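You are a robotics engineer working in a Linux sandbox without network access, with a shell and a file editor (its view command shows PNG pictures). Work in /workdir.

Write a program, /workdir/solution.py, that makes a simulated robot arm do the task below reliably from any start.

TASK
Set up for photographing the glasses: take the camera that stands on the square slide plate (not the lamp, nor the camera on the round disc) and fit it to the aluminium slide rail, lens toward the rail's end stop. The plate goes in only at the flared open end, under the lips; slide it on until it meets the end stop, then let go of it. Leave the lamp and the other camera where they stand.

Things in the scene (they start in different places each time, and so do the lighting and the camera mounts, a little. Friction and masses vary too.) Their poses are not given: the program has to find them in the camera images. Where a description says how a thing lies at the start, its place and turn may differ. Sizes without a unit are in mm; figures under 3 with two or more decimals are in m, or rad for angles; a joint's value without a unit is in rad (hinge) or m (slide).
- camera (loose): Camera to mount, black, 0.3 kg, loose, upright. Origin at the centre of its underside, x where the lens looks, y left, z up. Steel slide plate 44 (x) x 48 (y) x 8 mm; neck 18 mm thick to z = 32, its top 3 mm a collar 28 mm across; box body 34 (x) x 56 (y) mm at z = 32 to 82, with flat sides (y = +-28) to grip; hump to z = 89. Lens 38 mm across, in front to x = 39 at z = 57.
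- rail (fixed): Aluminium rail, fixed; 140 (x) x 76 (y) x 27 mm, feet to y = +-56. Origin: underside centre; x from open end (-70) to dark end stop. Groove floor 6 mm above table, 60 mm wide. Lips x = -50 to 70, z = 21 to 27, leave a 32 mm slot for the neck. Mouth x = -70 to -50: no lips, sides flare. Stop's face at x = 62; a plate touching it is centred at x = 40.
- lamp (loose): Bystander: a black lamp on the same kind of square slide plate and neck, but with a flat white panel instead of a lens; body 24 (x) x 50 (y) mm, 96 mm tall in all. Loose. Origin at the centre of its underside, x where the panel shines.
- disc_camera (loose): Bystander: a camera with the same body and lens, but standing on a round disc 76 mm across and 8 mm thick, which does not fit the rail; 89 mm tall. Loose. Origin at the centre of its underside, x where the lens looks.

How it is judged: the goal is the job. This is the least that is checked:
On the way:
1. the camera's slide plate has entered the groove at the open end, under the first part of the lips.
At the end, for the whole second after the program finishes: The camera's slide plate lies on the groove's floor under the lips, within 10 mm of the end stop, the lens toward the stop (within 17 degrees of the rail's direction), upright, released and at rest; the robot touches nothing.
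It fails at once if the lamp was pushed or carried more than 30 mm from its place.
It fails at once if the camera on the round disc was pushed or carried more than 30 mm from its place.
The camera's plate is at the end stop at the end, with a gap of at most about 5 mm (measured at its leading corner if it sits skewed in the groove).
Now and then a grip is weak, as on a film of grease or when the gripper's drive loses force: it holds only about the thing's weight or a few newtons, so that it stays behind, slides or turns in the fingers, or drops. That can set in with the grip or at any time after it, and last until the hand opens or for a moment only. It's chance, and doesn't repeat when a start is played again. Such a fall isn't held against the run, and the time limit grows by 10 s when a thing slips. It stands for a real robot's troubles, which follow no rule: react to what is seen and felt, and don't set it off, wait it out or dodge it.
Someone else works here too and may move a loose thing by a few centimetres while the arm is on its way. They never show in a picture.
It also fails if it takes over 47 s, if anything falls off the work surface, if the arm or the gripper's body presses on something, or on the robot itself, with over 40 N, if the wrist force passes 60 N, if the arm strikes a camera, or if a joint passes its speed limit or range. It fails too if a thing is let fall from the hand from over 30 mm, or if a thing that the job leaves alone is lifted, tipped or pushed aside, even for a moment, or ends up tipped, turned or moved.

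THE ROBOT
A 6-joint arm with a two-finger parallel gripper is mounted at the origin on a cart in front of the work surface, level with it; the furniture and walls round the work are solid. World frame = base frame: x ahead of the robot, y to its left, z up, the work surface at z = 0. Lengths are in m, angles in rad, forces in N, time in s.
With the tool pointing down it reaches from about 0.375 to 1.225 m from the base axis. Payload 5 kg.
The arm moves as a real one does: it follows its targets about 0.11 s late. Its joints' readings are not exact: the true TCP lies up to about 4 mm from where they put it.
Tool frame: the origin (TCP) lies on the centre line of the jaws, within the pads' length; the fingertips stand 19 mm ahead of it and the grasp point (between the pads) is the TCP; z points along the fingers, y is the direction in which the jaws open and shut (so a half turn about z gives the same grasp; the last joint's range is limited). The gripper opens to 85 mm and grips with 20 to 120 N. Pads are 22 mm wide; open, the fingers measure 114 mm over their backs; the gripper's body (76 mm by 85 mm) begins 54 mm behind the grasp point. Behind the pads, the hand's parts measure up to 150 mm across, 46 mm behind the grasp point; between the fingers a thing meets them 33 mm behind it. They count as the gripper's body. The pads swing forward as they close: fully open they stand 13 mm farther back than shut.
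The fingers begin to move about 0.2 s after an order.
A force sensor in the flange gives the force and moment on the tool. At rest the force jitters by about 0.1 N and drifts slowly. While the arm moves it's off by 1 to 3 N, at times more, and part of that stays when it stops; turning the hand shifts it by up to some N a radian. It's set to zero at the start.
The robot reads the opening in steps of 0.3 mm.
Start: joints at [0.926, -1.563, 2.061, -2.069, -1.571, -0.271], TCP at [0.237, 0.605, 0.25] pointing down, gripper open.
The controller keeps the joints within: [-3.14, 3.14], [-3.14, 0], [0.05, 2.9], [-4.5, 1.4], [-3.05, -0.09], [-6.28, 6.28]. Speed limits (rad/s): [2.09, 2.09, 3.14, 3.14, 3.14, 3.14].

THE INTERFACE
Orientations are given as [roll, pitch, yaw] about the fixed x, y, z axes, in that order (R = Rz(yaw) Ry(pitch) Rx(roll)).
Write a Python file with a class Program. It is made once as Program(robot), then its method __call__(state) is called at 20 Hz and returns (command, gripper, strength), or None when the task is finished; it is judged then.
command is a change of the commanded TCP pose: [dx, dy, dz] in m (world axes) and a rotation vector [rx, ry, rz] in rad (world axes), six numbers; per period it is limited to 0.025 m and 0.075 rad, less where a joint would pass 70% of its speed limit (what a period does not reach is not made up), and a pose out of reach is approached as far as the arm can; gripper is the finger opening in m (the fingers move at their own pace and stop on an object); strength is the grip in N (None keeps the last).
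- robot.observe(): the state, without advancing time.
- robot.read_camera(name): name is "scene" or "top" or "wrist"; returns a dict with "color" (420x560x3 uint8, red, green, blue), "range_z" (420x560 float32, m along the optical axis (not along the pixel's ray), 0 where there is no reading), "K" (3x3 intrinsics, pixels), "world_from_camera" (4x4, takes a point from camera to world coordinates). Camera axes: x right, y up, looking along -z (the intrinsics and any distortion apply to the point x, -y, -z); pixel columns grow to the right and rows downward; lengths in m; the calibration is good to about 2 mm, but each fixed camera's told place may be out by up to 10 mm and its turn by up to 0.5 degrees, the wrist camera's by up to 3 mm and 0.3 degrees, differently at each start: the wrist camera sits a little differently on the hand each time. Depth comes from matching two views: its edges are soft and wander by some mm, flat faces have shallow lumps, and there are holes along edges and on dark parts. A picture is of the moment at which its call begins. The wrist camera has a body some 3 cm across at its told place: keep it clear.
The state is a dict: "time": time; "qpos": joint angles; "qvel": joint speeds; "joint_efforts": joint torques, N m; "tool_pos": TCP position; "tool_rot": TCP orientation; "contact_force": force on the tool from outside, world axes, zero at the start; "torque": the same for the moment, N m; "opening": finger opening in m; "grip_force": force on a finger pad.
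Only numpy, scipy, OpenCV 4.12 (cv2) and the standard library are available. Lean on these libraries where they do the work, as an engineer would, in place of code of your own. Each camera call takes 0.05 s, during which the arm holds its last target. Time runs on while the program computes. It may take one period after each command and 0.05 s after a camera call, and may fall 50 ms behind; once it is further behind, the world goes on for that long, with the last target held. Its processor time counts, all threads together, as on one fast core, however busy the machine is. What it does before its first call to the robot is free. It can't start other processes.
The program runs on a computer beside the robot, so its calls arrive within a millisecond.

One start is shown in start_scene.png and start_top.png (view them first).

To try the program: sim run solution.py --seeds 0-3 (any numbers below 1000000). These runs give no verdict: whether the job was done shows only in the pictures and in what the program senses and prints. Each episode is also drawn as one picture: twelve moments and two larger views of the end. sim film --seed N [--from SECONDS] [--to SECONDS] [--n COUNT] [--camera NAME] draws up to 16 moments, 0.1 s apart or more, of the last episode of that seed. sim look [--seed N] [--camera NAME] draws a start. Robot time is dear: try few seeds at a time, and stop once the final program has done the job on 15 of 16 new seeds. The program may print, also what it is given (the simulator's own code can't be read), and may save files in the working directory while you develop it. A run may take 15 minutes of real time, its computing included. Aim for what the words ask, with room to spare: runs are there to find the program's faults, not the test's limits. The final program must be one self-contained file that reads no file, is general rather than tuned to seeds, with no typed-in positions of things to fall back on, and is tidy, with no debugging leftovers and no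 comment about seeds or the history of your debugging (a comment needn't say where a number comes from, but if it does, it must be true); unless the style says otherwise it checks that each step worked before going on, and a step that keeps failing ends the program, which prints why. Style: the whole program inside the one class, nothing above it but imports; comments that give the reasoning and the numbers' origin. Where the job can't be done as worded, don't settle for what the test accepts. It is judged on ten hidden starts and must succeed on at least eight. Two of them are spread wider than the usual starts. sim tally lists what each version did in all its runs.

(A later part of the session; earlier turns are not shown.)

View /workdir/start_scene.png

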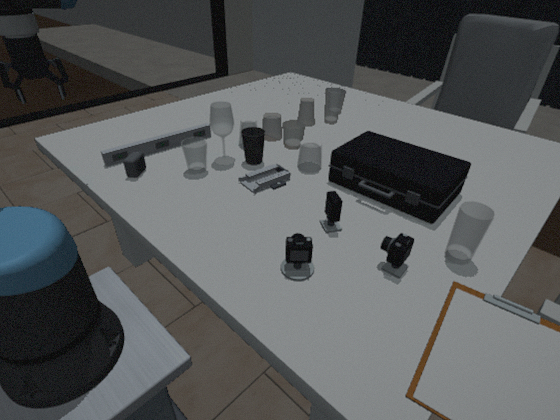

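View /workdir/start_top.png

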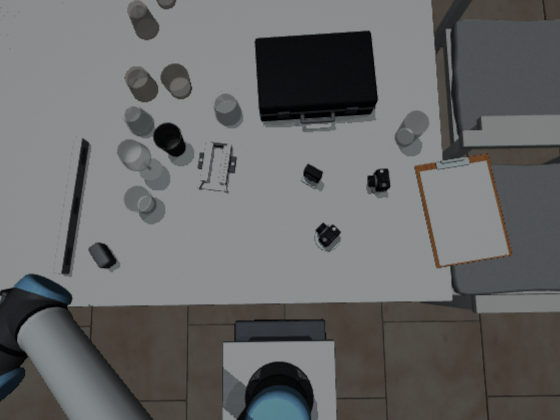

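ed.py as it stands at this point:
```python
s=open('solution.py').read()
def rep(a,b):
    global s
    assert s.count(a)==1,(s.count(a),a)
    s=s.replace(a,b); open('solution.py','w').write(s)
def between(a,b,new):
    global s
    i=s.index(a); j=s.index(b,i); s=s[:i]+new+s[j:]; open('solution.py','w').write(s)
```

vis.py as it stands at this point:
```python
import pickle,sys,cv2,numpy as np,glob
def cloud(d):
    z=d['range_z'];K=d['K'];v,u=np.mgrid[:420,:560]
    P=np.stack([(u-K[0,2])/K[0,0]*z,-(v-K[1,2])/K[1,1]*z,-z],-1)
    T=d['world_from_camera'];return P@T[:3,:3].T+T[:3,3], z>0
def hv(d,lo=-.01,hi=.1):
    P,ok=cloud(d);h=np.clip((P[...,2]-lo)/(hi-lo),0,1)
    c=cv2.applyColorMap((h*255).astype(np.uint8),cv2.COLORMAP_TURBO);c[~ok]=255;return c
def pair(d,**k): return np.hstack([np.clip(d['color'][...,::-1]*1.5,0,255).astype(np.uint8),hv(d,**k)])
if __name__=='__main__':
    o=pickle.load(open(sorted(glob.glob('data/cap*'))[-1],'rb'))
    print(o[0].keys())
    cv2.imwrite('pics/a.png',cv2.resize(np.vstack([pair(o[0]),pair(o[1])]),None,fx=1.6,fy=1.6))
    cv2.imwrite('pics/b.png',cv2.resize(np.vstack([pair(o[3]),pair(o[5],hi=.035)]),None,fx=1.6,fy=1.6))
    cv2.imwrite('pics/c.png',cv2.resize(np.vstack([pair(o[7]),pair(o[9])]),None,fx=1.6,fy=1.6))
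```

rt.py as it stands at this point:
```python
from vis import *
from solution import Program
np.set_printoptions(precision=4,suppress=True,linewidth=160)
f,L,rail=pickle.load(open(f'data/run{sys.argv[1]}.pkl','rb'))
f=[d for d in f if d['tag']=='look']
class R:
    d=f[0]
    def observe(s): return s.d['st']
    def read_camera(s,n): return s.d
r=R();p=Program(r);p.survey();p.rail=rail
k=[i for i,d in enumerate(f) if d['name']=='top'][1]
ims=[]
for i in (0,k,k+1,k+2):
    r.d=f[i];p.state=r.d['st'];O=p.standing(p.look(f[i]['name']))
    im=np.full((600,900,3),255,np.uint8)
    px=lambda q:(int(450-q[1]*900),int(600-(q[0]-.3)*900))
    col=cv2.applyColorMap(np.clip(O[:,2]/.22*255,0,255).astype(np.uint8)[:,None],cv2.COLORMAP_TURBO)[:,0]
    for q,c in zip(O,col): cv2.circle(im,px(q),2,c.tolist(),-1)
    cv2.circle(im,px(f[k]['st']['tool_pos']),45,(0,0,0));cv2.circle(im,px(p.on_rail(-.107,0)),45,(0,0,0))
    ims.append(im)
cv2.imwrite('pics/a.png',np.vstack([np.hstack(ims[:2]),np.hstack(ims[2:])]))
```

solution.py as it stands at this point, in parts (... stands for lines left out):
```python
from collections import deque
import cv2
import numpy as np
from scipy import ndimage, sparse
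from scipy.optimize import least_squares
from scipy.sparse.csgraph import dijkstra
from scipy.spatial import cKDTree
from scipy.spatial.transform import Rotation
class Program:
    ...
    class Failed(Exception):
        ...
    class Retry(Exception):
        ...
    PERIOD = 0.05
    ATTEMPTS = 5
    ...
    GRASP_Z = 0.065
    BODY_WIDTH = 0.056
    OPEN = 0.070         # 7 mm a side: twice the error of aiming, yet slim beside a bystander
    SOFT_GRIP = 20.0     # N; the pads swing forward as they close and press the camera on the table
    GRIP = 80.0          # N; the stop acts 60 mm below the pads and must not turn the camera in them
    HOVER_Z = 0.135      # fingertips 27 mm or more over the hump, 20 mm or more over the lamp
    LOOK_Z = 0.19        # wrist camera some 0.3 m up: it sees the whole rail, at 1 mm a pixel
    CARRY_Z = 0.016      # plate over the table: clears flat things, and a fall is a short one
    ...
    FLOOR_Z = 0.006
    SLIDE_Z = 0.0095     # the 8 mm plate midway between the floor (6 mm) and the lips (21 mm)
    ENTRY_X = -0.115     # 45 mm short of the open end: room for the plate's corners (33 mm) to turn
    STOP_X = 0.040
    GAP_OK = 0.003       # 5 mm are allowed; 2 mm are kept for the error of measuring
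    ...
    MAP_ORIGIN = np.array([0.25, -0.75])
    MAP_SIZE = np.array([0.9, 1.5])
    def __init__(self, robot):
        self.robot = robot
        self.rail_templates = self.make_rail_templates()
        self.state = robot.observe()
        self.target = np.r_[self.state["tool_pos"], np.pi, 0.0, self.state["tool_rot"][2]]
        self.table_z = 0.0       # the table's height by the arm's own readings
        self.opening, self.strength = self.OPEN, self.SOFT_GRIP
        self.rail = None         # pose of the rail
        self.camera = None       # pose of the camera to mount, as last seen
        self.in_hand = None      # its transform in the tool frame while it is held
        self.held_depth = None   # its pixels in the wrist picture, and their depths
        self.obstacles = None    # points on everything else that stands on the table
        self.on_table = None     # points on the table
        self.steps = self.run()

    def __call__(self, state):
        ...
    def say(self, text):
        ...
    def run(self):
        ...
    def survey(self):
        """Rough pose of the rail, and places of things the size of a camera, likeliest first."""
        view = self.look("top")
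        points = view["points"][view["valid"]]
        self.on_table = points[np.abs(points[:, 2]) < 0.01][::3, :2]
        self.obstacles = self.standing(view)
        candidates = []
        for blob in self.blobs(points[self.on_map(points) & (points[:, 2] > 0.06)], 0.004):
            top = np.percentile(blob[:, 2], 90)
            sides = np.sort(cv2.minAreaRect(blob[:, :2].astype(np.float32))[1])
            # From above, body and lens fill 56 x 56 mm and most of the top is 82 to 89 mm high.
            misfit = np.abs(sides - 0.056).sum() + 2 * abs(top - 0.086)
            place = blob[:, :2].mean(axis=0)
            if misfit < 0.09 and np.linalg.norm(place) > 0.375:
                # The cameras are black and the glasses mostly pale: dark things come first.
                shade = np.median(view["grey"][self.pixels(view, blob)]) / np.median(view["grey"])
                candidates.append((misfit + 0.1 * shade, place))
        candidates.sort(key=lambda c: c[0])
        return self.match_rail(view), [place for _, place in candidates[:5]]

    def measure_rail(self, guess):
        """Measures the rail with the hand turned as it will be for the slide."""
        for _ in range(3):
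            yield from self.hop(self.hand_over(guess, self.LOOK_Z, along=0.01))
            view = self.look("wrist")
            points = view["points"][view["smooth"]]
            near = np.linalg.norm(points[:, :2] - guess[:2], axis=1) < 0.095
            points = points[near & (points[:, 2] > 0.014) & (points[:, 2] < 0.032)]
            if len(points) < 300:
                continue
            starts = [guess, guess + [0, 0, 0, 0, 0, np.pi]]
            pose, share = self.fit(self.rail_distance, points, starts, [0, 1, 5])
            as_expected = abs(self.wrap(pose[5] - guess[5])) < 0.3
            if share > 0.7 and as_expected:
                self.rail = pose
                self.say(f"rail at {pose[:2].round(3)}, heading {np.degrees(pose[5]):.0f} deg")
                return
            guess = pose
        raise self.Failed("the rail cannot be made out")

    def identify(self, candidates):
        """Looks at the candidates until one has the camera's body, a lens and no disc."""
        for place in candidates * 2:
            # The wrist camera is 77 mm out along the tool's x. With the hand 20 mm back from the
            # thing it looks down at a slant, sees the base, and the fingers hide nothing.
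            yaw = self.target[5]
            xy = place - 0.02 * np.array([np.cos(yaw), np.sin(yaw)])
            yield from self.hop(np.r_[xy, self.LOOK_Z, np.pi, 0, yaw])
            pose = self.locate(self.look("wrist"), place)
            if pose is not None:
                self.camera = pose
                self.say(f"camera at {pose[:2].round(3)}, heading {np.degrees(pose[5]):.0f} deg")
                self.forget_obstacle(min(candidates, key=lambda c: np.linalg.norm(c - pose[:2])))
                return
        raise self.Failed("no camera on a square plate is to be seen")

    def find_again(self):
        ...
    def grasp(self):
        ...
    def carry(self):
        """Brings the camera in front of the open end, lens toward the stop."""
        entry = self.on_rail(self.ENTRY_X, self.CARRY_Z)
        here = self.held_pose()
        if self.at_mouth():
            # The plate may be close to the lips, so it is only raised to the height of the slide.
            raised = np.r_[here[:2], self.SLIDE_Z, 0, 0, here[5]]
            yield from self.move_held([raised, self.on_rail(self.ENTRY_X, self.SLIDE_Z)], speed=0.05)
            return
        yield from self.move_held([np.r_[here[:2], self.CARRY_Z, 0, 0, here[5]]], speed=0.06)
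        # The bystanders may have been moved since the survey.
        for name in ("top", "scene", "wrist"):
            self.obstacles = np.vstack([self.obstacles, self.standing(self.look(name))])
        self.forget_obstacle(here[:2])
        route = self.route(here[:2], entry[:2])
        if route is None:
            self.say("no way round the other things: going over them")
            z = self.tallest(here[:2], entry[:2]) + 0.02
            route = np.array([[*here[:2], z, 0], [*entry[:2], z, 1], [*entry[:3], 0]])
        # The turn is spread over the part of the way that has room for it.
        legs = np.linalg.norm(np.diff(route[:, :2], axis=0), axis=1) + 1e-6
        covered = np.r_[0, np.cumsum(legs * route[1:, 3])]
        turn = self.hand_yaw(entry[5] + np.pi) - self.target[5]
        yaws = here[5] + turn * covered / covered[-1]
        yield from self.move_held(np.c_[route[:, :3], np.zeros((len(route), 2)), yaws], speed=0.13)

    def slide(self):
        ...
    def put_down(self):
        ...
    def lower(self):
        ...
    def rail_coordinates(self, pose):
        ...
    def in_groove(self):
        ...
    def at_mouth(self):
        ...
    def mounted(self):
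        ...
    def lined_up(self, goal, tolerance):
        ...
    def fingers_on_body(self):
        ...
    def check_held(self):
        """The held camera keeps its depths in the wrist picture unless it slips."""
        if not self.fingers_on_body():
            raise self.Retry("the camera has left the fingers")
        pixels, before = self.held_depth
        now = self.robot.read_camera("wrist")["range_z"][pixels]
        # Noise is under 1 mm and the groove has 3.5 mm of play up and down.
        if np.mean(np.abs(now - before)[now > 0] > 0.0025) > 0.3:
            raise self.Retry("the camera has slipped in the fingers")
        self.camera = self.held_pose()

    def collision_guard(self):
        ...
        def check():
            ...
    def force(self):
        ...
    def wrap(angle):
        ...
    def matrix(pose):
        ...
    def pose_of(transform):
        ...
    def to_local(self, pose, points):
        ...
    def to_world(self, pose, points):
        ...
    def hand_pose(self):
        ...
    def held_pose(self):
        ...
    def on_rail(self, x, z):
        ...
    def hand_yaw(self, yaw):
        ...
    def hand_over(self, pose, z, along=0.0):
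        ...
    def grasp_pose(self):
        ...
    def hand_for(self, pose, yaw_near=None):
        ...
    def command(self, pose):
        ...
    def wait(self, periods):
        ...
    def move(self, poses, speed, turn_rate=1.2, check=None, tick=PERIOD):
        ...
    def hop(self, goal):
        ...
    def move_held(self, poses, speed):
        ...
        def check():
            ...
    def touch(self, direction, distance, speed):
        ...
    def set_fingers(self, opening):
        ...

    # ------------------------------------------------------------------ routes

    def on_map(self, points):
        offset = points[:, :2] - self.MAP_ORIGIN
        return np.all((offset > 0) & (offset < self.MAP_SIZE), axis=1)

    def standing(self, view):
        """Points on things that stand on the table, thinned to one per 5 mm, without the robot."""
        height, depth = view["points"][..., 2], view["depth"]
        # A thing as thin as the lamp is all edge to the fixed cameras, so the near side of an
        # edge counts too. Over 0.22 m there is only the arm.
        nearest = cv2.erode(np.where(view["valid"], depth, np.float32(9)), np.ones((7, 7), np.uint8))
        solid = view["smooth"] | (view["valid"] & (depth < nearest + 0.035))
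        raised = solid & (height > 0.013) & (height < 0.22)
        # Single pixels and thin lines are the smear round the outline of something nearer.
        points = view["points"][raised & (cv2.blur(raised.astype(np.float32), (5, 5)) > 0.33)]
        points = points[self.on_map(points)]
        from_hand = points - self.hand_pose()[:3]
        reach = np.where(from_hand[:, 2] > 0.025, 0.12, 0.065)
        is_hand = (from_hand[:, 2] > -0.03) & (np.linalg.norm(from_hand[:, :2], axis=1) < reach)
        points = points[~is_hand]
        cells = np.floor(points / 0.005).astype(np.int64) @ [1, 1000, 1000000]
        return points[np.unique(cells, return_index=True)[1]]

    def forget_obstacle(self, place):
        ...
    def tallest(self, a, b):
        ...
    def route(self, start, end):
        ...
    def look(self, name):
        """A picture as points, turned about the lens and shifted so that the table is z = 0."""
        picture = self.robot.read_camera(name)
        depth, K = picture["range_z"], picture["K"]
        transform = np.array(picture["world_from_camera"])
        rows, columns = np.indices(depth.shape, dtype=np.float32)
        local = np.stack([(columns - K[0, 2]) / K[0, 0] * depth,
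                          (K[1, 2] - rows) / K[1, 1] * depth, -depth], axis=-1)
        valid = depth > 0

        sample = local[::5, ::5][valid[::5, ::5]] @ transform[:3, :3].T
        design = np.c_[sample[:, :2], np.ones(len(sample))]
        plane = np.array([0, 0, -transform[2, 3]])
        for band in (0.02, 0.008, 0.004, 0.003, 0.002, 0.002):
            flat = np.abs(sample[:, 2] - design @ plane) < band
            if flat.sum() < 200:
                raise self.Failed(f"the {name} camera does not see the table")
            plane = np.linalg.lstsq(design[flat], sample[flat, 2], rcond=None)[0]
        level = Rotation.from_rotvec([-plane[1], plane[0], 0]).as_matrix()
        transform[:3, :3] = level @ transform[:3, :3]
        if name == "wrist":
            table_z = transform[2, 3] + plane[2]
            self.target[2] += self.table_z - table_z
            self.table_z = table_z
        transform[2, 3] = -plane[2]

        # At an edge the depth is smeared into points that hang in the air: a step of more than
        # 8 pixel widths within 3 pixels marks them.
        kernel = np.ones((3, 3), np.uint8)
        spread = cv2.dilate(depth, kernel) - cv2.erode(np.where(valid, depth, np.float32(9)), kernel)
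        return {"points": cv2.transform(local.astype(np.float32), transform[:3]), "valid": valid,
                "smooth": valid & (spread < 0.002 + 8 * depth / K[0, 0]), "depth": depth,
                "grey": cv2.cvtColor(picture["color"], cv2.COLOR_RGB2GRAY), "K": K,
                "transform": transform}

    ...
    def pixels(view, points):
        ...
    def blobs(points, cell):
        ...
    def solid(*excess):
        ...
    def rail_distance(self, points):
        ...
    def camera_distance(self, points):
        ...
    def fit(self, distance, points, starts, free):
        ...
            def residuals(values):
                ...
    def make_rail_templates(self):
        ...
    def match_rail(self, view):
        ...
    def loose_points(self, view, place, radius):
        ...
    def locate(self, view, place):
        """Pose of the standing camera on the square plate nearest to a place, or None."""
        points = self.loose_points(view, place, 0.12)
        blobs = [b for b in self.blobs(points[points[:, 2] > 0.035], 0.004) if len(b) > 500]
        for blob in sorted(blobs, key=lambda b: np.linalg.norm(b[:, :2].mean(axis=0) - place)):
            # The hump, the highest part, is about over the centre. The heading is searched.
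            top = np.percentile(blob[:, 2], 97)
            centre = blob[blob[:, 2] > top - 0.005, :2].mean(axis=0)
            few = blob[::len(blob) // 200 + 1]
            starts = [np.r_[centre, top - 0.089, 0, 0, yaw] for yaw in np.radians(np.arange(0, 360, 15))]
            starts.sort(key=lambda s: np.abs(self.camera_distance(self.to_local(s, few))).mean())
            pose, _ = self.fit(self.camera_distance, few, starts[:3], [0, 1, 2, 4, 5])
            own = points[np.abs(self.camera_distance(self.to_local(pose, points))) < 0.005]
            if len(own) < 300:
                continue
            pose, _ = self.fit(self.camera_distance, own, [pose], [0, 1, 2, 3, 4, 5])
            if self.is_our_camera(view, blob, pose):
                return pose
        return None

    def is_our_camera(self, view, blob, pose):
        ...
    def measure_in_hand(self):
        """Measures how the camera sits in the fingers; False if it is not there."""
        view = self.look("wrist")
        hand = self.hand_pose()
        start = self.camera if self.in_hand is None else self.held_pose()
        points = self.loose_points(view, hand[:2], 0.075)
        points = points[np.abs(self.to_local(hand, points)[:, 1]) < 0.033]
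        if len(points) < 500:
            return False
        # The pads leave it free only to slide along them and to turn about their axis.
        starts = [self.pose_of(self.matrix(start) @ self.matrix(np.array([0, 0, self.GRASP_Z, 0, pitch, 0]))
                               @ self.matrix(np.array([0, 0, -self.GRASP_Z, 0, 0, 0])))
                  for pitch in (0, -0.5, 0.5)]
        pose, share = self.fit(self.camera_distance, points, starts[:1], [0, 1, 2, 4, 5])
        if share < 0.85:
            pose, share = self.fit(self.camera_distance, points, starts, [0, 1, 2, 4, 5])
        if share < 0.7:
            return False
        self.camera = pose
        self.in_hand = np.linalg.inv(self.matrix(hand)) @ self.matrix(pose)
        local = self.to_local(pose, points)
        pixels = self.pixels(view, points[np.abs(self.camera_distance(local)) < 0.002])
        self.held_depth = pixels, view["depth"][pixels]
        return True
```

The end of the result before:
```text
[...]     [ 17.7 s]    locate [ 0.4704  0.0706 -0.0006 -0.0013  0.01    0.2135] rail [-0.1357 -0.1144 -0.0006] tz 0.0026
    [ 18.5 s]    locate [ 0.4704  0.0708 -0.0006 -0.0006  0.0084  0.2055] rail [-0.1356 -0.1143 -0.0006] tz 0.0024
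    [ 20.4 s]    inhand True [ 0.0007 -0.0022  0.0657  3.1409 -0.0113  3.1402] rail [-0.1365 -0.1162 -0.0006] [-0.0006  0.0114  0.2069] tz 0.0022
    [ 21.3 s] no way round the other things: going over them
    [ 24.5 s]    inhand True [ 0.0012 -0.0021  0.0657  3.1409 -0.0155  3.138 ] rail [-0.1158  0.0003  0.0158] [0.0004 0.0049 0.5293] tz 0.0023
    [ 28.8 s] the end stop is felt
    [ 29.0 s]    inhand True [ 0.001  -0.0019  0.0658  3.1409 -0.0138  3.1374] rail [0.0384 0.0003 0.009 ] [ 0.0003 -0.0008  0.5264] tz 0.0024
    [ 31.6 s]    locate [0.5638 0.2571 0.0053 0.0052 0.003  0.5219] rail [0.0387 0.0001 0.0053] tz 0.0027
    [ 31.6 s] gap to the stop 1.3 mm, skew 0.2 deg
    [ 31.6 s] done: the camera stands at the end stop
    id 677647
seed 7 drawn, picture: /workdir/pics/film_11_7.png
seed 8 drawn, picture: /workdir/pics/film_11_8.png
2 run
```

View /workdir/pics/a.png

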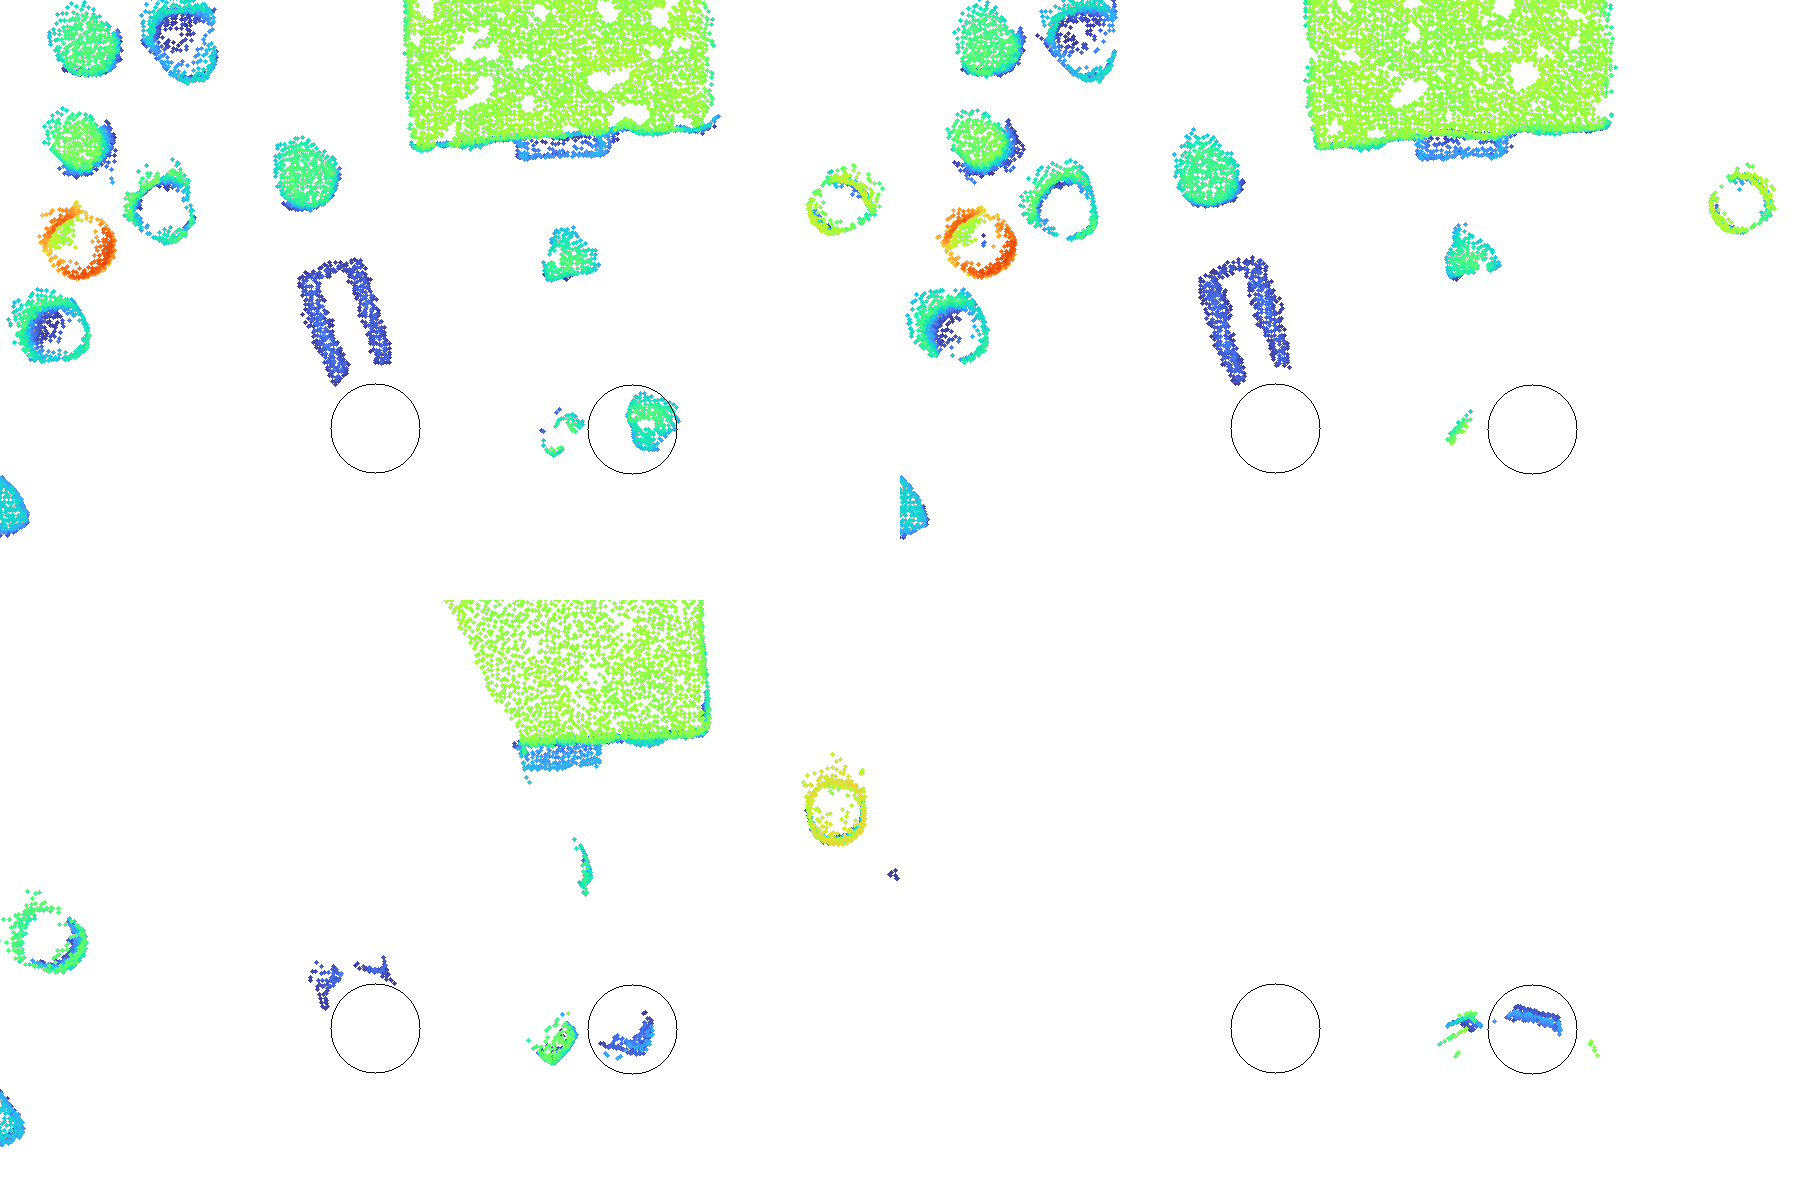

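```bash
cd /workdir; python3 - <<'E'
from ed import *
between('''    def standing(self, view):''',"        raised = solid &",'''    def standing(self, view, thin_things=True):
        """Points on things that stand on the table, thinned to one per 5 mm, without the robot."""
        height, depth, solid = view["points"][..., 2], view["depth"], view["smooth"]
        if thin_things:
            # To the fixed cameras the lamp is all edge, so the near side of an edge counts too.
            nearest = cv2.erode(np.where(view["valid"], depth, np.float32(9)), np.ones((7, 7), np.uint8))
            solid = solid | (view["valid"] & (depth < nearest + 0.035))
        # Over 0.22 m there is only the arm.
''')
rep("def standing(self, view, thin_things=True):","def note_obstacles(self, view):")
rep("        if thin_things:\n",'        if view["name"] != "wrist":\n')
rep('"""Points on things that stand on the table, thinned to one per 5 mm, without the robot."""','"""Adds points on what stands on the table, thinned to one per 5 mm, without the robot."""')
rep("        return points[np.unique(cells, return_index=True)[1]]","        self.obstacles = np.vstack([self.obstacles, points[np.unique(cells, return_index=True)[1]]])")
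rep('''"transform": transform}''','''"transform": transform, "name": name}''')
rep("        self.obstacles = self.standing(view)\n","        self.note_obstacles(view)\n")
rep("self.obstacles = np.vstack([self.obstacles, self.standing(self.look(name))])","self.note_obstacles(self.look(name))")
rep("        self.obstacles = None    # points on everything else that stands on the table\n        self.on_table = None     # points on the table\n","        self.on_table = None     # points on the table\n        self.obstacles = np.empty((0, 3))    # points on everything else that stands on it\n")
rep('''            pose = self.locate(self.look("wrist"), place)
''','''            view = self.look("wrist")
            self.note_obstacles(view)
            pose = self.locate(view, place)
''')
rep('''np.linalg.norm(c - pose[:2])))
''','''np.linalg.norm(c - pose[:2])))
                self.forget_obstacle(pose[:2])
''')
E
cat > rt.py <<'E'
from vis import *
from solution import Program
np.set_printoptions(precision=4,suppress=True,linewidth=160)
ims=[]
for rid in sys.argv[1:]:
  f,L,rail=pickle.load(open(f'data/run{rid}.pkl','rb'))
  class R:
    d=f[0]
    def observe(s): return s.d['st']
    def read_camera(s,n): return s.d
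  r=R();p=Program(r);g,c=p.survey();p.rail=rail
  def look(i):
    r.d=f[i];p.state=r.d['st'];return p.look(f[i]['name'])
  for i in range(2,8):
    v=look(i);p.note_obstacles(v);q=p.locate(v,f[i]['st']['tool_pos'][:2])
    if q is not None: p.forget_obstacle(min(c,key=lambda c:np.linalg.norm(c-q[:2])));p.forget_obstacle(q[:2]);break
  for k in [i for i,d in enumerate(f) if d['name']=='top'][1:]:
    for i in (k,k+1,k+2): p.note_obstacles(look(i))
    h=f[k]['st']['tool_pos'][:2];p.forget_obstacle(h);O=p.obstacles
    im=np.full((500,900,3),255,np.uint8)
    px=lambda q:(int(450-q[1]*900),int(500-(q[0]-.3)*900))
    col=cv2.applyColorMap(np.clip(O[:,2]/.22*255,0,255).astype(np.uint8)[:,None],cv2.COLORMAP_TURBO)[:,0]
    for q,cc in zip(O,col): cv2.circle(im,px(q),2,cc.tolist(),-1)
    e=p.on_rail(-.115,0)[:2];cv2.circle(im,px(h),40,(0,0,0));cv2.circle(im,px(e),40,(0,0,0))
    w=p.route(h,e)
    if w is not None:
        for q in w: cv2.circle(im,px(q),2,(0,0,0) if q[3] else (0,0,255),-1)
    ims.append(im)
if len(ims)%2: ims.append(ims[0]*0)
cv2.imwrite('pics/a.png',np.vstack([np.hstack(ims[i:i+2]) for i in range(0,len(ims),2)]))
E
python3 rt.py 191341 657818 677647
cat > lc.py <<'E'
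from vis import *
from solution import Program
np.set_printoptions(precision=3,suppress=True,linewidth=160)
class P(Program):
    def is_our_camera(self,view,blob,pose):
        local = self.to_local(pose, blob)
        on_shape = np.abs(self.camera_distance(local)) < 0.003
        on_lens = on_shape & (local[:, 0] > 0.022)
        points = view["points"][view["smooth"]]
        x, y, z = self.to_local(pose, points[np.linalg.norm(points[:, :2] - pose[:2], axis=1) < 0.05]).T
        ring = (np.hypot(x, y) < 0.036) & ((np.abs(x) > 0.025) | (np.abs(y) > 0.027))
        r=super().is_our_camera(view,blob,pose)
        print('  t %.1f z %.3f'%(self.state['time'],self.state['tool_pos'][2]),len(blob),'shape %.2f lens %.3f'%(on_shape.mean(),on_lens.mean()),pose,np.sum(ring & (z < 0.004)), np.sum(ring & (np.abs(z - 0.008) < 0.003)),r)
        return r
for rid in sys.argv[1:]:
  f,L,rail=pickle.load(open(f'data/run{rid}.pkl','rb'));print(rid)
  class R:
    d=f[0]
    def observe(s): return s.d['st']
    def read_camera(s,n): return s.d
  r=R();p=P(r);p.rail=rail
  for d in f[2:]:
    if d['name']=='wrist' and d['st']['opening']>.06:
      r.d=d;p.state=d['st'];p.locate(p.look('wrist'),d['st']['tool_pos'][:2])
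E
python3 lc.py 191341 657818 677647 418445
```

View /workdir/pics/a.png

```text
191341
  t 3.9 z 0.192 3113 shape 1.00 lens 0.134 [ 0.665 -0.132 -0.    -0.001  0.023  0.24 ] 20 510 False
  t 3.9 z 0.192 4719 shape 0.36 lens 0.050 [ 0.808 -0.111  0.015 -0.017  0.056 -2.416] 443 0 False
  t 5.1 z 0.193 3042 shape 1.00 lens 0.216 [ 0.488 -0.202 -0.    -0.001 -0.     2.886] 233 4 True
  t 8.8 z 0.137 4801 shape 1.00 lens 0.096 [ 0.489 -0.203 -0.    -0.001  0.006  2.881] 783 3 True
  t 9.6 z 0.101 7075 shape 1.00 lens 0.092 [ 0.489 -0.203 -0.     0.002  0.011  2.883] 1068 0 True
  t 20.1 z 0.137 4932 shape 1.00 lens 0.101 [ 0.41   0.017 -0.     0.002  0.004  0.618] 838 0 True
  t 20.9 z 0.102 7687 shape 1.00 lens 0.097 [ 0.409  0.017 -0.    -0.     0.007  0.622] 1072 2 True
  t 32.1 z 0.137 5079 shape 1.00 lens 0.108 [ 0.63   0.125  0.006  0.005 -0.     0.278] 432 3 True
657818
  t 3.7 z 0.193 2744 shape 1.00 lens 0.132 [ 0.658 -0.128 -0.001  0.003  0.028 -0.134] 26 581 False
  t 3.7 z 0.193 578 shape 0.92 lens 0.000 [ 0.795 -0.139 -0.027  0.001 -0.029 -3.09 ] 0 0 False
  t 4.8 z 0.193 2849 shape 1.00 lens 0.204 [ 0.483 -0.2   -0.001  0.    -0.002  1.497] 422 0 True
  t 6.8 z 0.138 4589 shape 1.00 lens 0.114 [ 0.483 -0.201 -0.001  0.006  0.007  1.484] 822 0 True
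  t 7.6 z 0.101 7142 shape 1.00 lens 0.095 [ 0.483 -0.201 -0.001  0.002  0.012  1.481] 1097 2 True
  t 17.0 z 0.137 4714 shape 1.00 lens 0.106 [ 0.405  0.135 -0.001  0.003  0.007  0.129] 842 0 True
  t 17.8 z 0.102 6258 shape 1.00 lens 0.000 [ 0.405  0.136 -0.001  0.006  0.009  0.115] 1111 0 False
  t 17.8 z 0.102 806 shape 1.00 lens 0.000 [ 0.413  0.146 -0.013  0.171 -0.129  1.684] 0 600 False
  t 18.7 z 0.192 2770 shape 1.00 lens 0.143 [ 0.406  0.136 -0.     0.006 -0.     0.134] 556 0 True
  t 19.4 z 0.138 4445 shape 1.00 lens 0.112 [ 0.405  0.135 -0.001  0.002  0.005  0.121] 813 2 True
  t 20.2 z 0.102 6832 shape 1.00 lens 0.098 [ 0.405  0.135 -0.001  0.002  0.009  0.123] 1089 1 True
  t 33.9 z 0.137 5059 shape 1.00 lens 0.092 [ 0.611  0.196  0.005  0.001  0.006 -0.15 ] 439 0 True
677647
  t 4.8 z 0.193 2813 shape 1.00 lens 0.152 [ 0.463 -0.295 -0.001 -0.009  0.025 -0.628] 33 672 False
  t 5.7 z 0.193 2799 shape 1.00 lens 0.189 [ 0.527 -0.188 -0.001 -0.    -0.002 -1.044] 707 0 True
  t 7.6 z 0.138 4969 shape 1.00 lens 0.107 [ 0.524 -0.187 -0.001  0.002  0.007 -1.039] 804 2 True
  t 8.3 z 0.102 7555 shape 1.00 lens 0.092 [ 0.524 -0.186 -0.001  0.001  0.008 -1.047] 1113 1 True
  t 17.6 z 0.137 4901 shape 1.00 lens 0.103 [ 0.47   0.071 -0.001 -0.001  0.01   0.213] 830 4 True
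  t 18.4 z 0.102 7347 shape 1.00 lens 0.102 [ 0.47   0.071 -0.001 -0.001  0.008  0.205] 1097 1 True
  t 31.6 z 0.137 5130 shape 1.00 lens 0.115 [0.564 0.257 0.005 0.005 0.003 0.522] 423 0 True
418445
  t 4.1 z 0.192 3049 shape 1.00 lens 0.216 [ 0.674 -0.245 -0.     0.003 -0.003  1.903] 354 2 True
  t 8.4 z 0.137 5042 shape 1.00 lens 0.109 [ 0.673 -0.247 -0.     0.001 -0.     1.906] 766 0 True
  t 9.2 z 0.101 7219 shape 1.00 lens 0.100 [ 0.673 -0.247 -0.     0.001  0.006  1.905] 1057 0 True
  t 22.4 z 0.137 4652 shape 1.00 lens 0.155 [ 0.401  0.135  0.004  0.007 -0.187 -0.006] 576 0 True
  t 23.0 z 0.137 4796 shape 1.00 lens 0.154 [ 0.401  0.135  0.004  0.009 -0.189 -0.01 ] 628 0 True
  t 23.8 z 0.106 6785 shape 1.00 lens 0.143 [ 0.401  0.135  0.004  0.006 -0.19  -0.012] 827 0 True
  t 34.3 z 0.138 4805 shape 1.00 lens 0.132 [ 0.52   0.14   0.006 -0.003  0.001  0.049] 391 0 True
```

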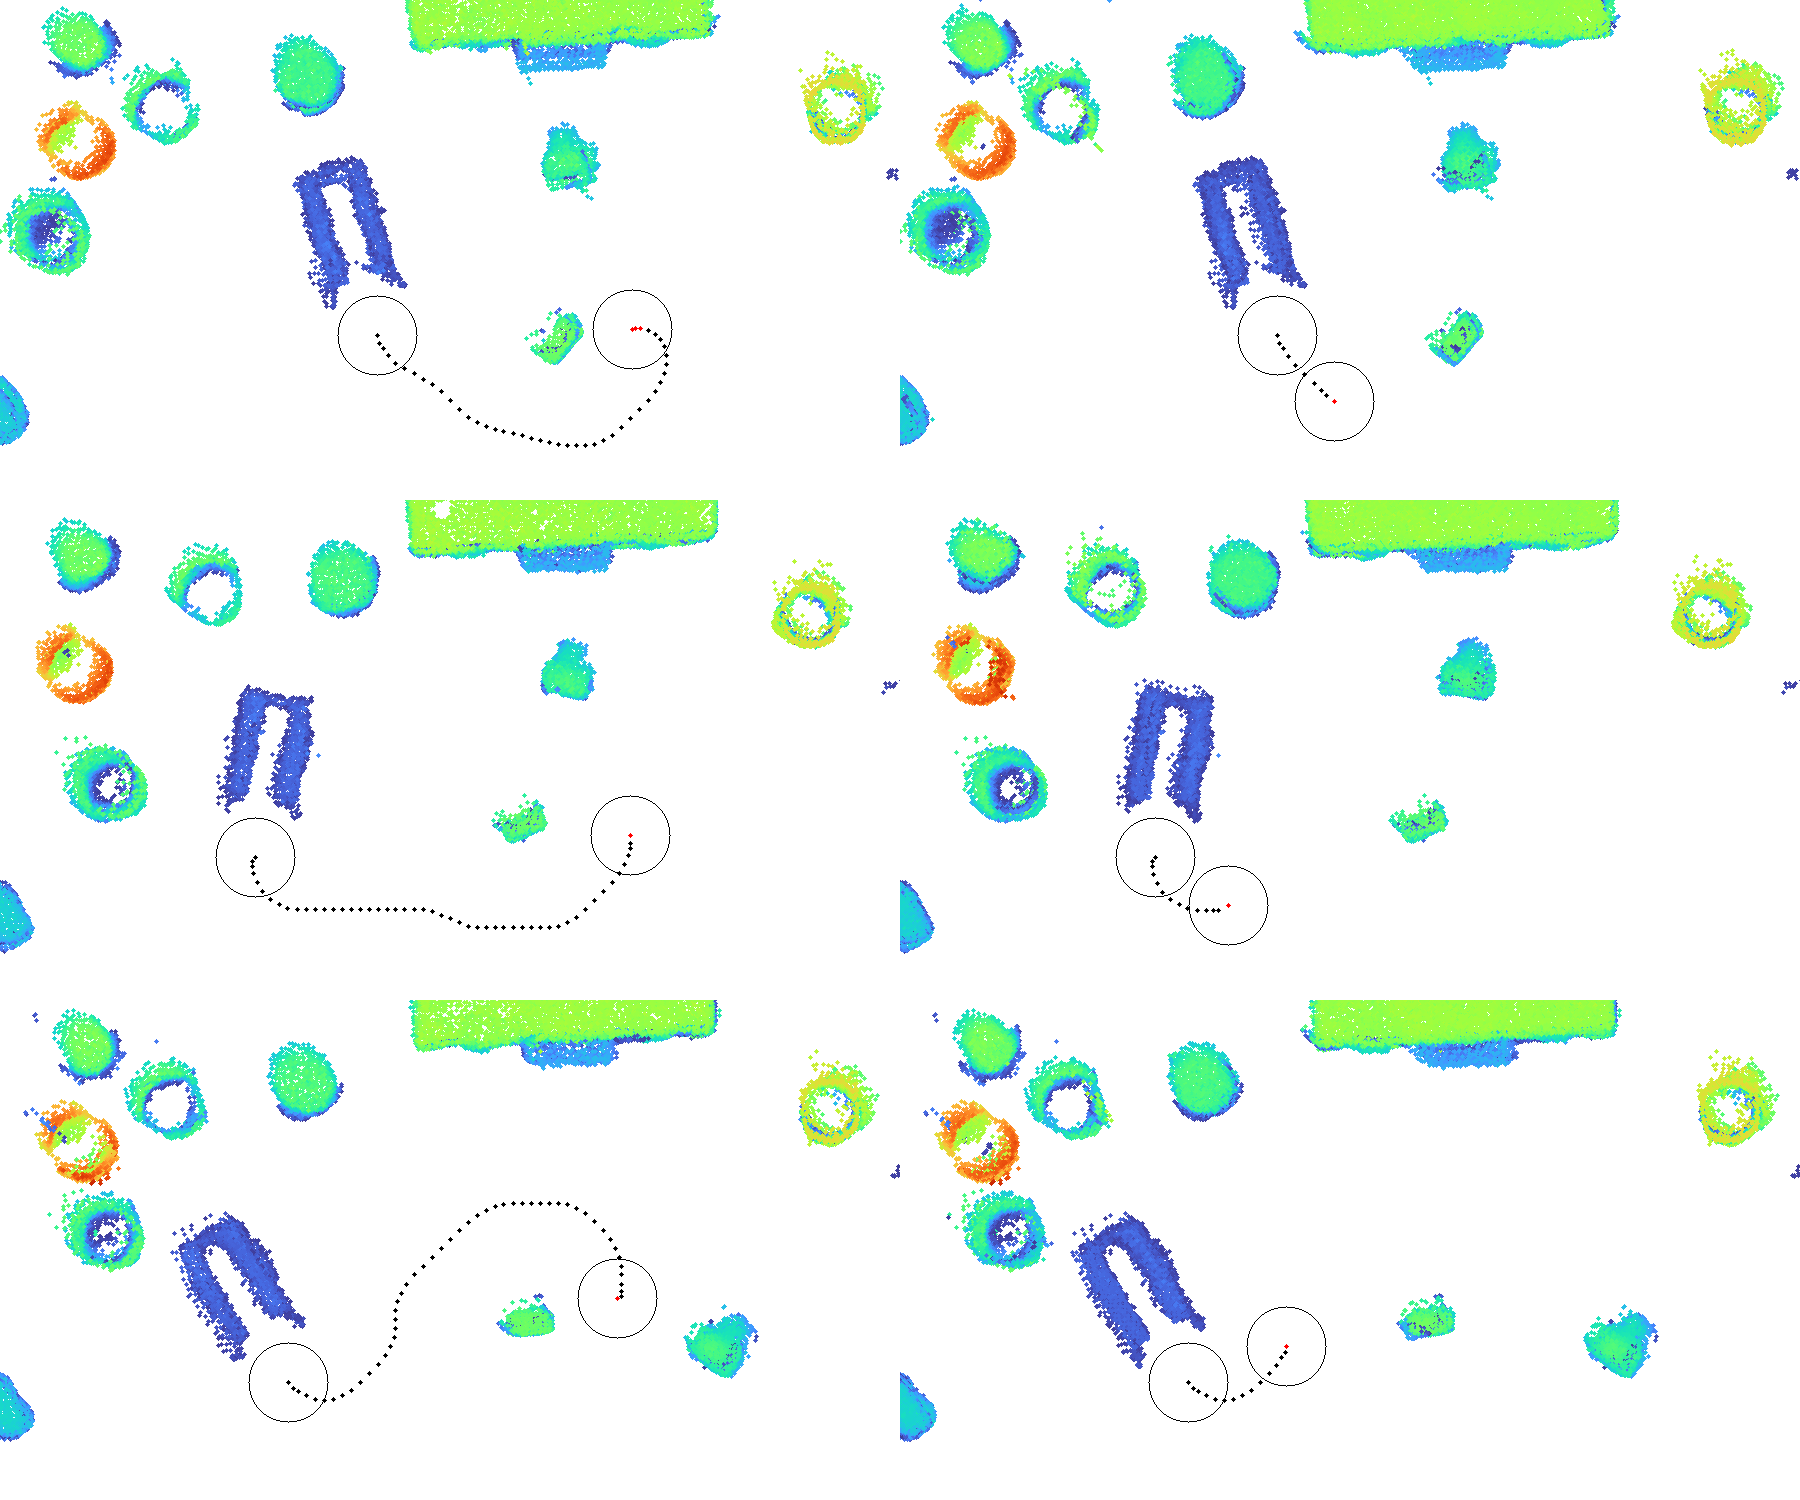

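```bash
cd /workdir; python3 - <<'E'
from ed import *
rep('''        blobs = [b for b in self.blobs(points[points[:, 2] > 0.035], 0.004) if len(b) > 500]''','''        # 8 mm cells bridge the part of the lens that the body hides.
        blobs = [b for b in self.blobs(points[points[:, 2] > 0.035], 0.008) if len(b) > 500]''')
rep('''        pixels, before = self.held_depth
''','''        if self.state["grip_force"] < self.GRIP / 4:
            raise self.Retry("the grip has lost its force")
        pixels, before = self.held_depth
''')
E
rm data/run*; cat solution.py devtail.py > dev.py; sim run dev.py --seeds 10-17 | grep -v "locate \[\|locate None" | cut -c1-200
```

```text
seed 10: ran (23.6 s, 0.3 s of it while the program computed)
  peaks (forces smoothed over 0.04 s; joint_speed as a share of its limit): {'wrist_N': 9.11, 'joint_speed': 0.56}
  printed:
    [  2.3 s] rail at [0.548 0.182], heading -14 deg
    [  5.3 s] camera at [ 0.602 -0.162], heading 65 deg
    [  9.6 s]    inhand True [ 0.0005 -0.0019  0.0654 -3.1372 -0.0104  3.1253] rail [ 0.1381 -0.3177 -0.0003] [0.0046 0.0104 1.1428] tz -0.0010
    [ 10.4 s]    route len 0.52 clearance 0.100 rmin 0.404
    [ 14.9 s]    inhand True [-0.0015 -0.001   0.0647 -3.1372 -0.0008  3.1316] rail [-0.1132  0.0009  0.016 ] [-0.0001 -0.0091 -0.235 ] tz -0.0003
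    [ 19.2 s] the end stop is felt
    [ 19.4 s]    inhand True [-0.0015 -0.0015  0.0648 -3.1372 -0.0006  3.1243] rail [ 0.0388 -0.0006  0.009 ] [-0.0001  0.0006 -0.2377] tz -0.0002
    [ 22.2 s] gap to the stop 1.4 mm, skew 0.5 deg
    [ 22.2 s] done: the camera stands at the end stop
    id 339288
seed 11: ran (34.11 s, 0.36 s of it while the program computed)
  peaks (forces smoothed over 0.04 s; joint_speed as a share of its limit): {'wrist_N': 15.69, 'joint_speed': 0.56}
  printed:
    [  2.2 s] rail at [0.458 0.159], heading -22 deg
    [  4.5 s] camera at [ 0.455 -0.236], heading 102 deg
    [ 11.3 s]    inhand True [ 0.0007  0.0003  0.0652 -3.1398 -0.0096  3.1368] rail [ 0.144  -0.3651 -0.0003] [0.0021 0.0092 1.7867] tz -0.0010
    [ 12.2 s]    route len 0.91 clearance 0.068 rmin 0.401
    [ 19.6 s]    inhand True [-0.002   0.0003  0.064  -3.1398  0.0043  3.138 ] rail [-0.1127 -0.0001  0.0158] [-0.0002 -0.0133 -0.3882] tz 0.0001
    [ 24.2 s] the end stop is not felt
    [ 24.4 s]    inhand True [ 0.0031  0.0004  0.0646 -3.1398 -0.0611  3.137 ] rail [ 0.0383 -0.0001  0.0086] [-0.0002  0.0666 -0.3911] tz 0.0002
    [ 26.6 s] gap to the stop 3.1 mm, skew 1.0 deg
    [ 29.2 s]    inhand True [ 0.0007  0.0003  0.0655 -3.1399 -0.008   3.1376] rail [ 0.0363 -0.0001  0.0056] [ 0.0017  0.0083 -0.3696] tz 0.0001
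    [ 29.3 s]    inhand True [ 0.0008  0.0001  0.0655 -3.1399 -0.0098  3.1374] rail [ 0.0361 -0.0004  0.0056] [ 0.0017  0.0102 -0.3694] tz 0.0001
    [ 31.1 s] the end stop is felt
    [ 31.3 s]    inhand True [ 0.0016  0.0002  0.0694 -3.1398 -0.0205  3.1331] rail [0.0387 0.0002 0.0056] [ 0.0003  0.0108 -0.3875] tz 0.0001
    [ 32.7 s] gap to the stop 1.3 mm, skew 0.2 deg
    [ 32.7 s] done: the camera stands at the end stop
    id 632474
seed 12: ran (24.28 s, 0.28 s of it while the program computed)
  peaks (forces smoothed over 0.04 s; joint_speed as a share of its limit): {'wrist_N': 10.26, 'joint_speed': 0.54}
  printed:
    [  2.3 s] rail at [0.62  0.246], heading -11 deg
    [  5.8 s] camera at [ 0.568 -0.13 ], heading -137 deg
    [ 10.9 s]    inhand True [ 0.0007  0.0007  0.0655 -3.1415 -0.0091 -3.1407] rail [ 0.0226 -0.3783 -0.0003] [ 0.0001  0.0092 -2.3724] tz 0.0020
    [ 11.8 s]    route len 0.48 clearance 0.076 rmin 0.460
    [ 16.0 s]    inhand True [-0.0003  0.      0.0649 -3.1415 -0.0047 -3.1375] rail [-0.1143 -0.0008  0.0157] [-0.0002 -0.0036 -0.1938] tz 0.0027
    [ 20.3 s] the end stop is felt
    [ 20.5 s]    inhand True [-0.     -0.0007  0.065  -3.1415 -0.0075  3.1396] rail [ 0.0388 -0.0008  0.0089] [-0.0002  0.0038 -0.1835] tz 0.0028
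    [ 23.0 s] gap to the stop 0.9 mm, skew 0.3 deg
    [ 23.0 s] done: the camera stands at the end stop
    id 241729
seed 13: ran (22.18 s, 0.28 s of it while the program computed)
  peaks (forces smoothed over 0.04 s; joint_speed as a share of its limit): {'wrist_N': 11.14, 'joint_speed': 0.53}; upsets: ['camera was moved 32 mm at 3.0 s']
  printed:
    [  2.4 s] rail at [0.474 0.256], heading -5 deg
    [  5.1 s] camera at [ 0.494 -0.09 ], heading -26 deg
    [  8.8 s]    inhand True [ 0.0011  0.0005  0.0657 -3.1393 -0.0155  3.1343] rail [ 0.0487 -0.3424 -0.0007] [ 0.0023  0.0156 -0.4445] tz 0.0034
    [  9.6 s]    route len 0.44 clearance 0.133 rmin 0.378
    [ 13.6 s]    inhand True [ 0.0012  0.0013  0.0657 -3.1394 -0.0169  3.1407] rail [-0.1154  0.0007  0.0158] [-0.0002  0.0021 -0.0833] tz 0.0035
    [ 17.9 s] the end stop is felt
    [ 18.1 s]    inhand True [ 0.0009  0.001   0.0659 -3.1394 -0.0117  3.137 ] rail [ 0.0393 -0.0004  0.0089] [-0.0001 -0.0043 -0.0804] tz 0.0036
    [ 20.9 s] gap to the stop 0.3 mm, skew 0.2 deg
    [ 20.9 s] done: the camera stands at the end stop
    id 53612
seed 14: ran (38.98 s, 0.58 s of it while the program computed)
  peaks (forces smoothed over 0.04 s; joint_speed as a share of its limit): {'wrist_N': 9.63, 'joint_speed': 0.56}
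  printed:
    [  3.0 s] rail at [0.5   0.043], heading 36 deg
    [  5.5 s] camera at [ 0.543 -0.211], heading 144 deg
    [ 12.5 s]    inhand True [ 0.0002  0.0012  0.0653  3.1409 -0.0016  3.1346] rail [-0.1178 -0.2317  0.0001] [-0.0007  0.0016  2.5074] tz -0.0007
    [ 13.3 s]    route len 0.30 clearance 0.062 rmin 0.386
    [ 15.7 s] trying again: the camera has slipped in the fingers
    [ 15.9 s]    inhand True [ 0.0027 -0.0002  0.0698  3.1409 -0.0355  3.1371] rail [-0.163  -0.0209  0.0109] [0.0007 0.034  0.9426] tz -0.0004
    [ 21.8 s]    inhand True [ 0.0003 -0.      0.0649 -3.141  -0.0047  3.1377] rail [-0.1619 -0.0205  0.0003] [0.0012 0.0048 0.9377] tz -0.0004
    [ 22.7 s]    route len 0.05 clearance 0.066 rmin 0.387
    [ 23.7 s]    inhand True [-0.0002  0.0001  0.0647 -3.1411 -0.0019 -3.141 ] rail [-0.1146  0.0004  0.0157] [ 0.0006 -0.0024  0.622 ] tz -0.0001
    [ 28.3 s] the end stop is not felt
    [ 28.5 s]    inhand True [ 0.0052 -0.      0.0649 -3.1411 -0.0758  3.1374] rail [0.0382 0.0002 0.0087] [0.0006 0.0748 0.6273] tz 0.0001
    [ 30.5 s] gap to the stop 4.0 mm, skew 0.5 deg
    [ 33.2 s]    inhand True [ 0.0008 -0.0002  0.0653  3.1397 -0.0111  3.1401] rail [ 0.0353 -0.0002  0.0062] [-0.0018  0.0112  0.6343] tz 0.0000
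    [ 33.2 s]    inhand True [ 0.0007 -0.0003  0.0652  3.1397 -0.0096  3.137 ] rail [ 0.0354 -0.0003  0.0062] [-0.0018  0.0098  0.6374] tz 0.0001
    [ 35.0 s] the end stop is felt
    [ 35.2 s]    inhand True [ 0.0011 -0.      0.0653  3.1397 -0.0141  3.1407] rail [0.0384 0.0006 0.009 ] [0.0007 0.0053 0.6188] tz 0.0001
    [ 37.6 s] gap to the stop 1.4 mm, skew 0.1 deg
    [ 37.6 s] done: the camera stands at the end stop
    id 20124
seed 15: ran (20.55 s, 0.25 s of it while the program computed)
  peaks (forces smoothed over 0.04 s; joint_speed as a share of its limit): {'wrist_N': 10.41, 'joint_speed': 0.49}
  printed:
    [  2.5 s] rail at [0.593 0.135], heading -19 deg
    [  3.6 s] camera at [ 0.707 -0.033], heading -57 deg
    [  7.4 s]    inhand True [ 0.0006 -0.0021  0.0656 -3.1406 -0.0088  3.138 ] rail [ 0.1591 -0.1198 -0.0004] [ 0.0011  0.0088 -1.0063] tz 0.0027
    [  8.2 s]    route len 0.45 clearance 0.086 rmin 0.431
    [ 12.1 s]    inhand True [ 0.0008 -0.0024  0.0656 -3.1406 -0.0104  3.14  ] rail [-0.1155 -0.0004  0.016 ] [-0.0002  0.0022 -0.3379] tz 0.0026
    [ 16.4 s] the end stop is felt
    [ 16.6 s]    inhand True [ 0.0007 -0.0022  0.0657 -3.1406 -0.0086 -3.1408] rail [0.0388 0.0001 0.009 ] [-0.0001 -0.001  -0.3417] tz 0.0027
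    [ 19.2 s] gap to the stop 1.2 mm, skew 0.3 deg
    [ 19.2 s] done: the camera stands at the end stop
    id 674336
seed 16: ran (25.2 s, 0.4 s of it while the program computed)
  peaks (forces smoothed over 0.04 s; joint_speed as a share of its limit): {'wrist_N': 10.56, 'joint_speed': 0.57}; upsets: ['camera was moved 20 mm at 2.9 s']
  printed:
    [  2.4 s] rail at [0.611 0.179], heading 1 deg
    [  5.5 s] camera at [ 0.479 -0.059], heading 8 deg
    [  8.9 s]    inhand True [ 0.0003 -0.0016  0.0654 -3.1413 -0.0081  3.1353] rail [-0.1353 -0.2385 -0.0002] [0.0003 0.0083 0.1547] tz 0.0024
    [  8.9 s] trying again: the grip has lost its force
    [  9.1 s]    inhand True [ 0.0002 -0.0012  0.0654 -3.1413 -0.0068  3.1374] rail [-0.1353 -0.2381 -0.0002] [0.0003 0.0069 0.1526] tz 0.0024
    [ 13.2 s]    inhand True [ 0.0004 -0.0016  0.0655  3.1407 -0.0063  3.1369] rail [-0.1348 -0.2403 -0.0003] [-0.0008  0.0064  0.1613] tz 0.0024
    [ 14.1 s]    route len 0.28 clearance 0.145 rmin 0.450
    [ 16.7 s]    inhand True [ 0.0001 -0.001   0.0653  3.1408 -0.0079  3.1322] rail [-0.1149  0.0006  0.0158] [0.     0.0021 0.0216] tz 0.0027
    [ 21.1 s] the end stop is felt
    [ 21.2 s]    inhand True [ 0.0002 -0.0014  0.0655  3.1408 -0.0083  3.1297] rail [ 0.039  -0.0003  0.0089] [0.     0.0013 0.0146] tz 0.0028
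    [ 23.9 s] gap to the stop 1.0 mm, skew 0.3 deg
    [ 23.9 s] done: the camera stands at the end stop
    id 611219
seed 17: ran (23.86 s, 0.26 s of it while the program computed)
  peaks (forces smoothed over 0.04 s; joint_speed as a share of its limit): {'wrist_N': 10.07, 'joint_speed': 0.54}
  printed:
    [  2.4 s] rail at [0.545 0.224], heading 2 deg
    [  4.4 s] camera at [ 0.563 -0.29 ], heading -96 deg
    [  9.0 s]    inhand True [ 0.0008 -0.0004  0.0655  3.1407 -0.0138  3.1303] rail [ 0.0021 -0.5097 -0.0004] [-0.0009  0.014  -1.6643] tz 0.0030
    [  9.9 s]    route len 0.65 clearance 0.091 rmin 0.420
    [ 15.3 s]    inhand True [ 0.0008 -0.0013  0.0654  3.1407 -0.0127  3.132 ] rail [-0.1153 -0.001   0.0159] [-0.     -0.0005  0.045 ] tz 0.0030
    [ 19.7 s] the end stop is felt
    [ 19.9 s]    inhand True [ 0.0011 -0.0014  0.0655  3.1408 -0.0159  3.129 ] rail [ 0.0387 -0.0001  0.0089] [0.     0.0041 0.0386] tz 0.0031
    [ 22.5 s] gap to the stop 1.1 mm, skew 0.4 deg
    [ 22.5 s] done: the camera stands at the end stop
    id 848913
seed 10 drawn, picture: /workdir/pics/film_19_10.png
seed 11 drawn, picture: /workdir/pics/film_19_11.png
seed 12 drawn, picture: /workdir/pics/film_19_12.png
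seed 13 drawn, picture: /workdir/pics/film_19_13.png
seed 14 drawn, picture: /workdir/pics/film_19_14.png
seed 15 drawn, picture: /workdir/pics/film_19_15.png
seed 16 drawn, picture: /workdir/pics/film_19_16.png
seed 17 drawn, picture: /workdir/pics/film_19_17.png
8 run
```

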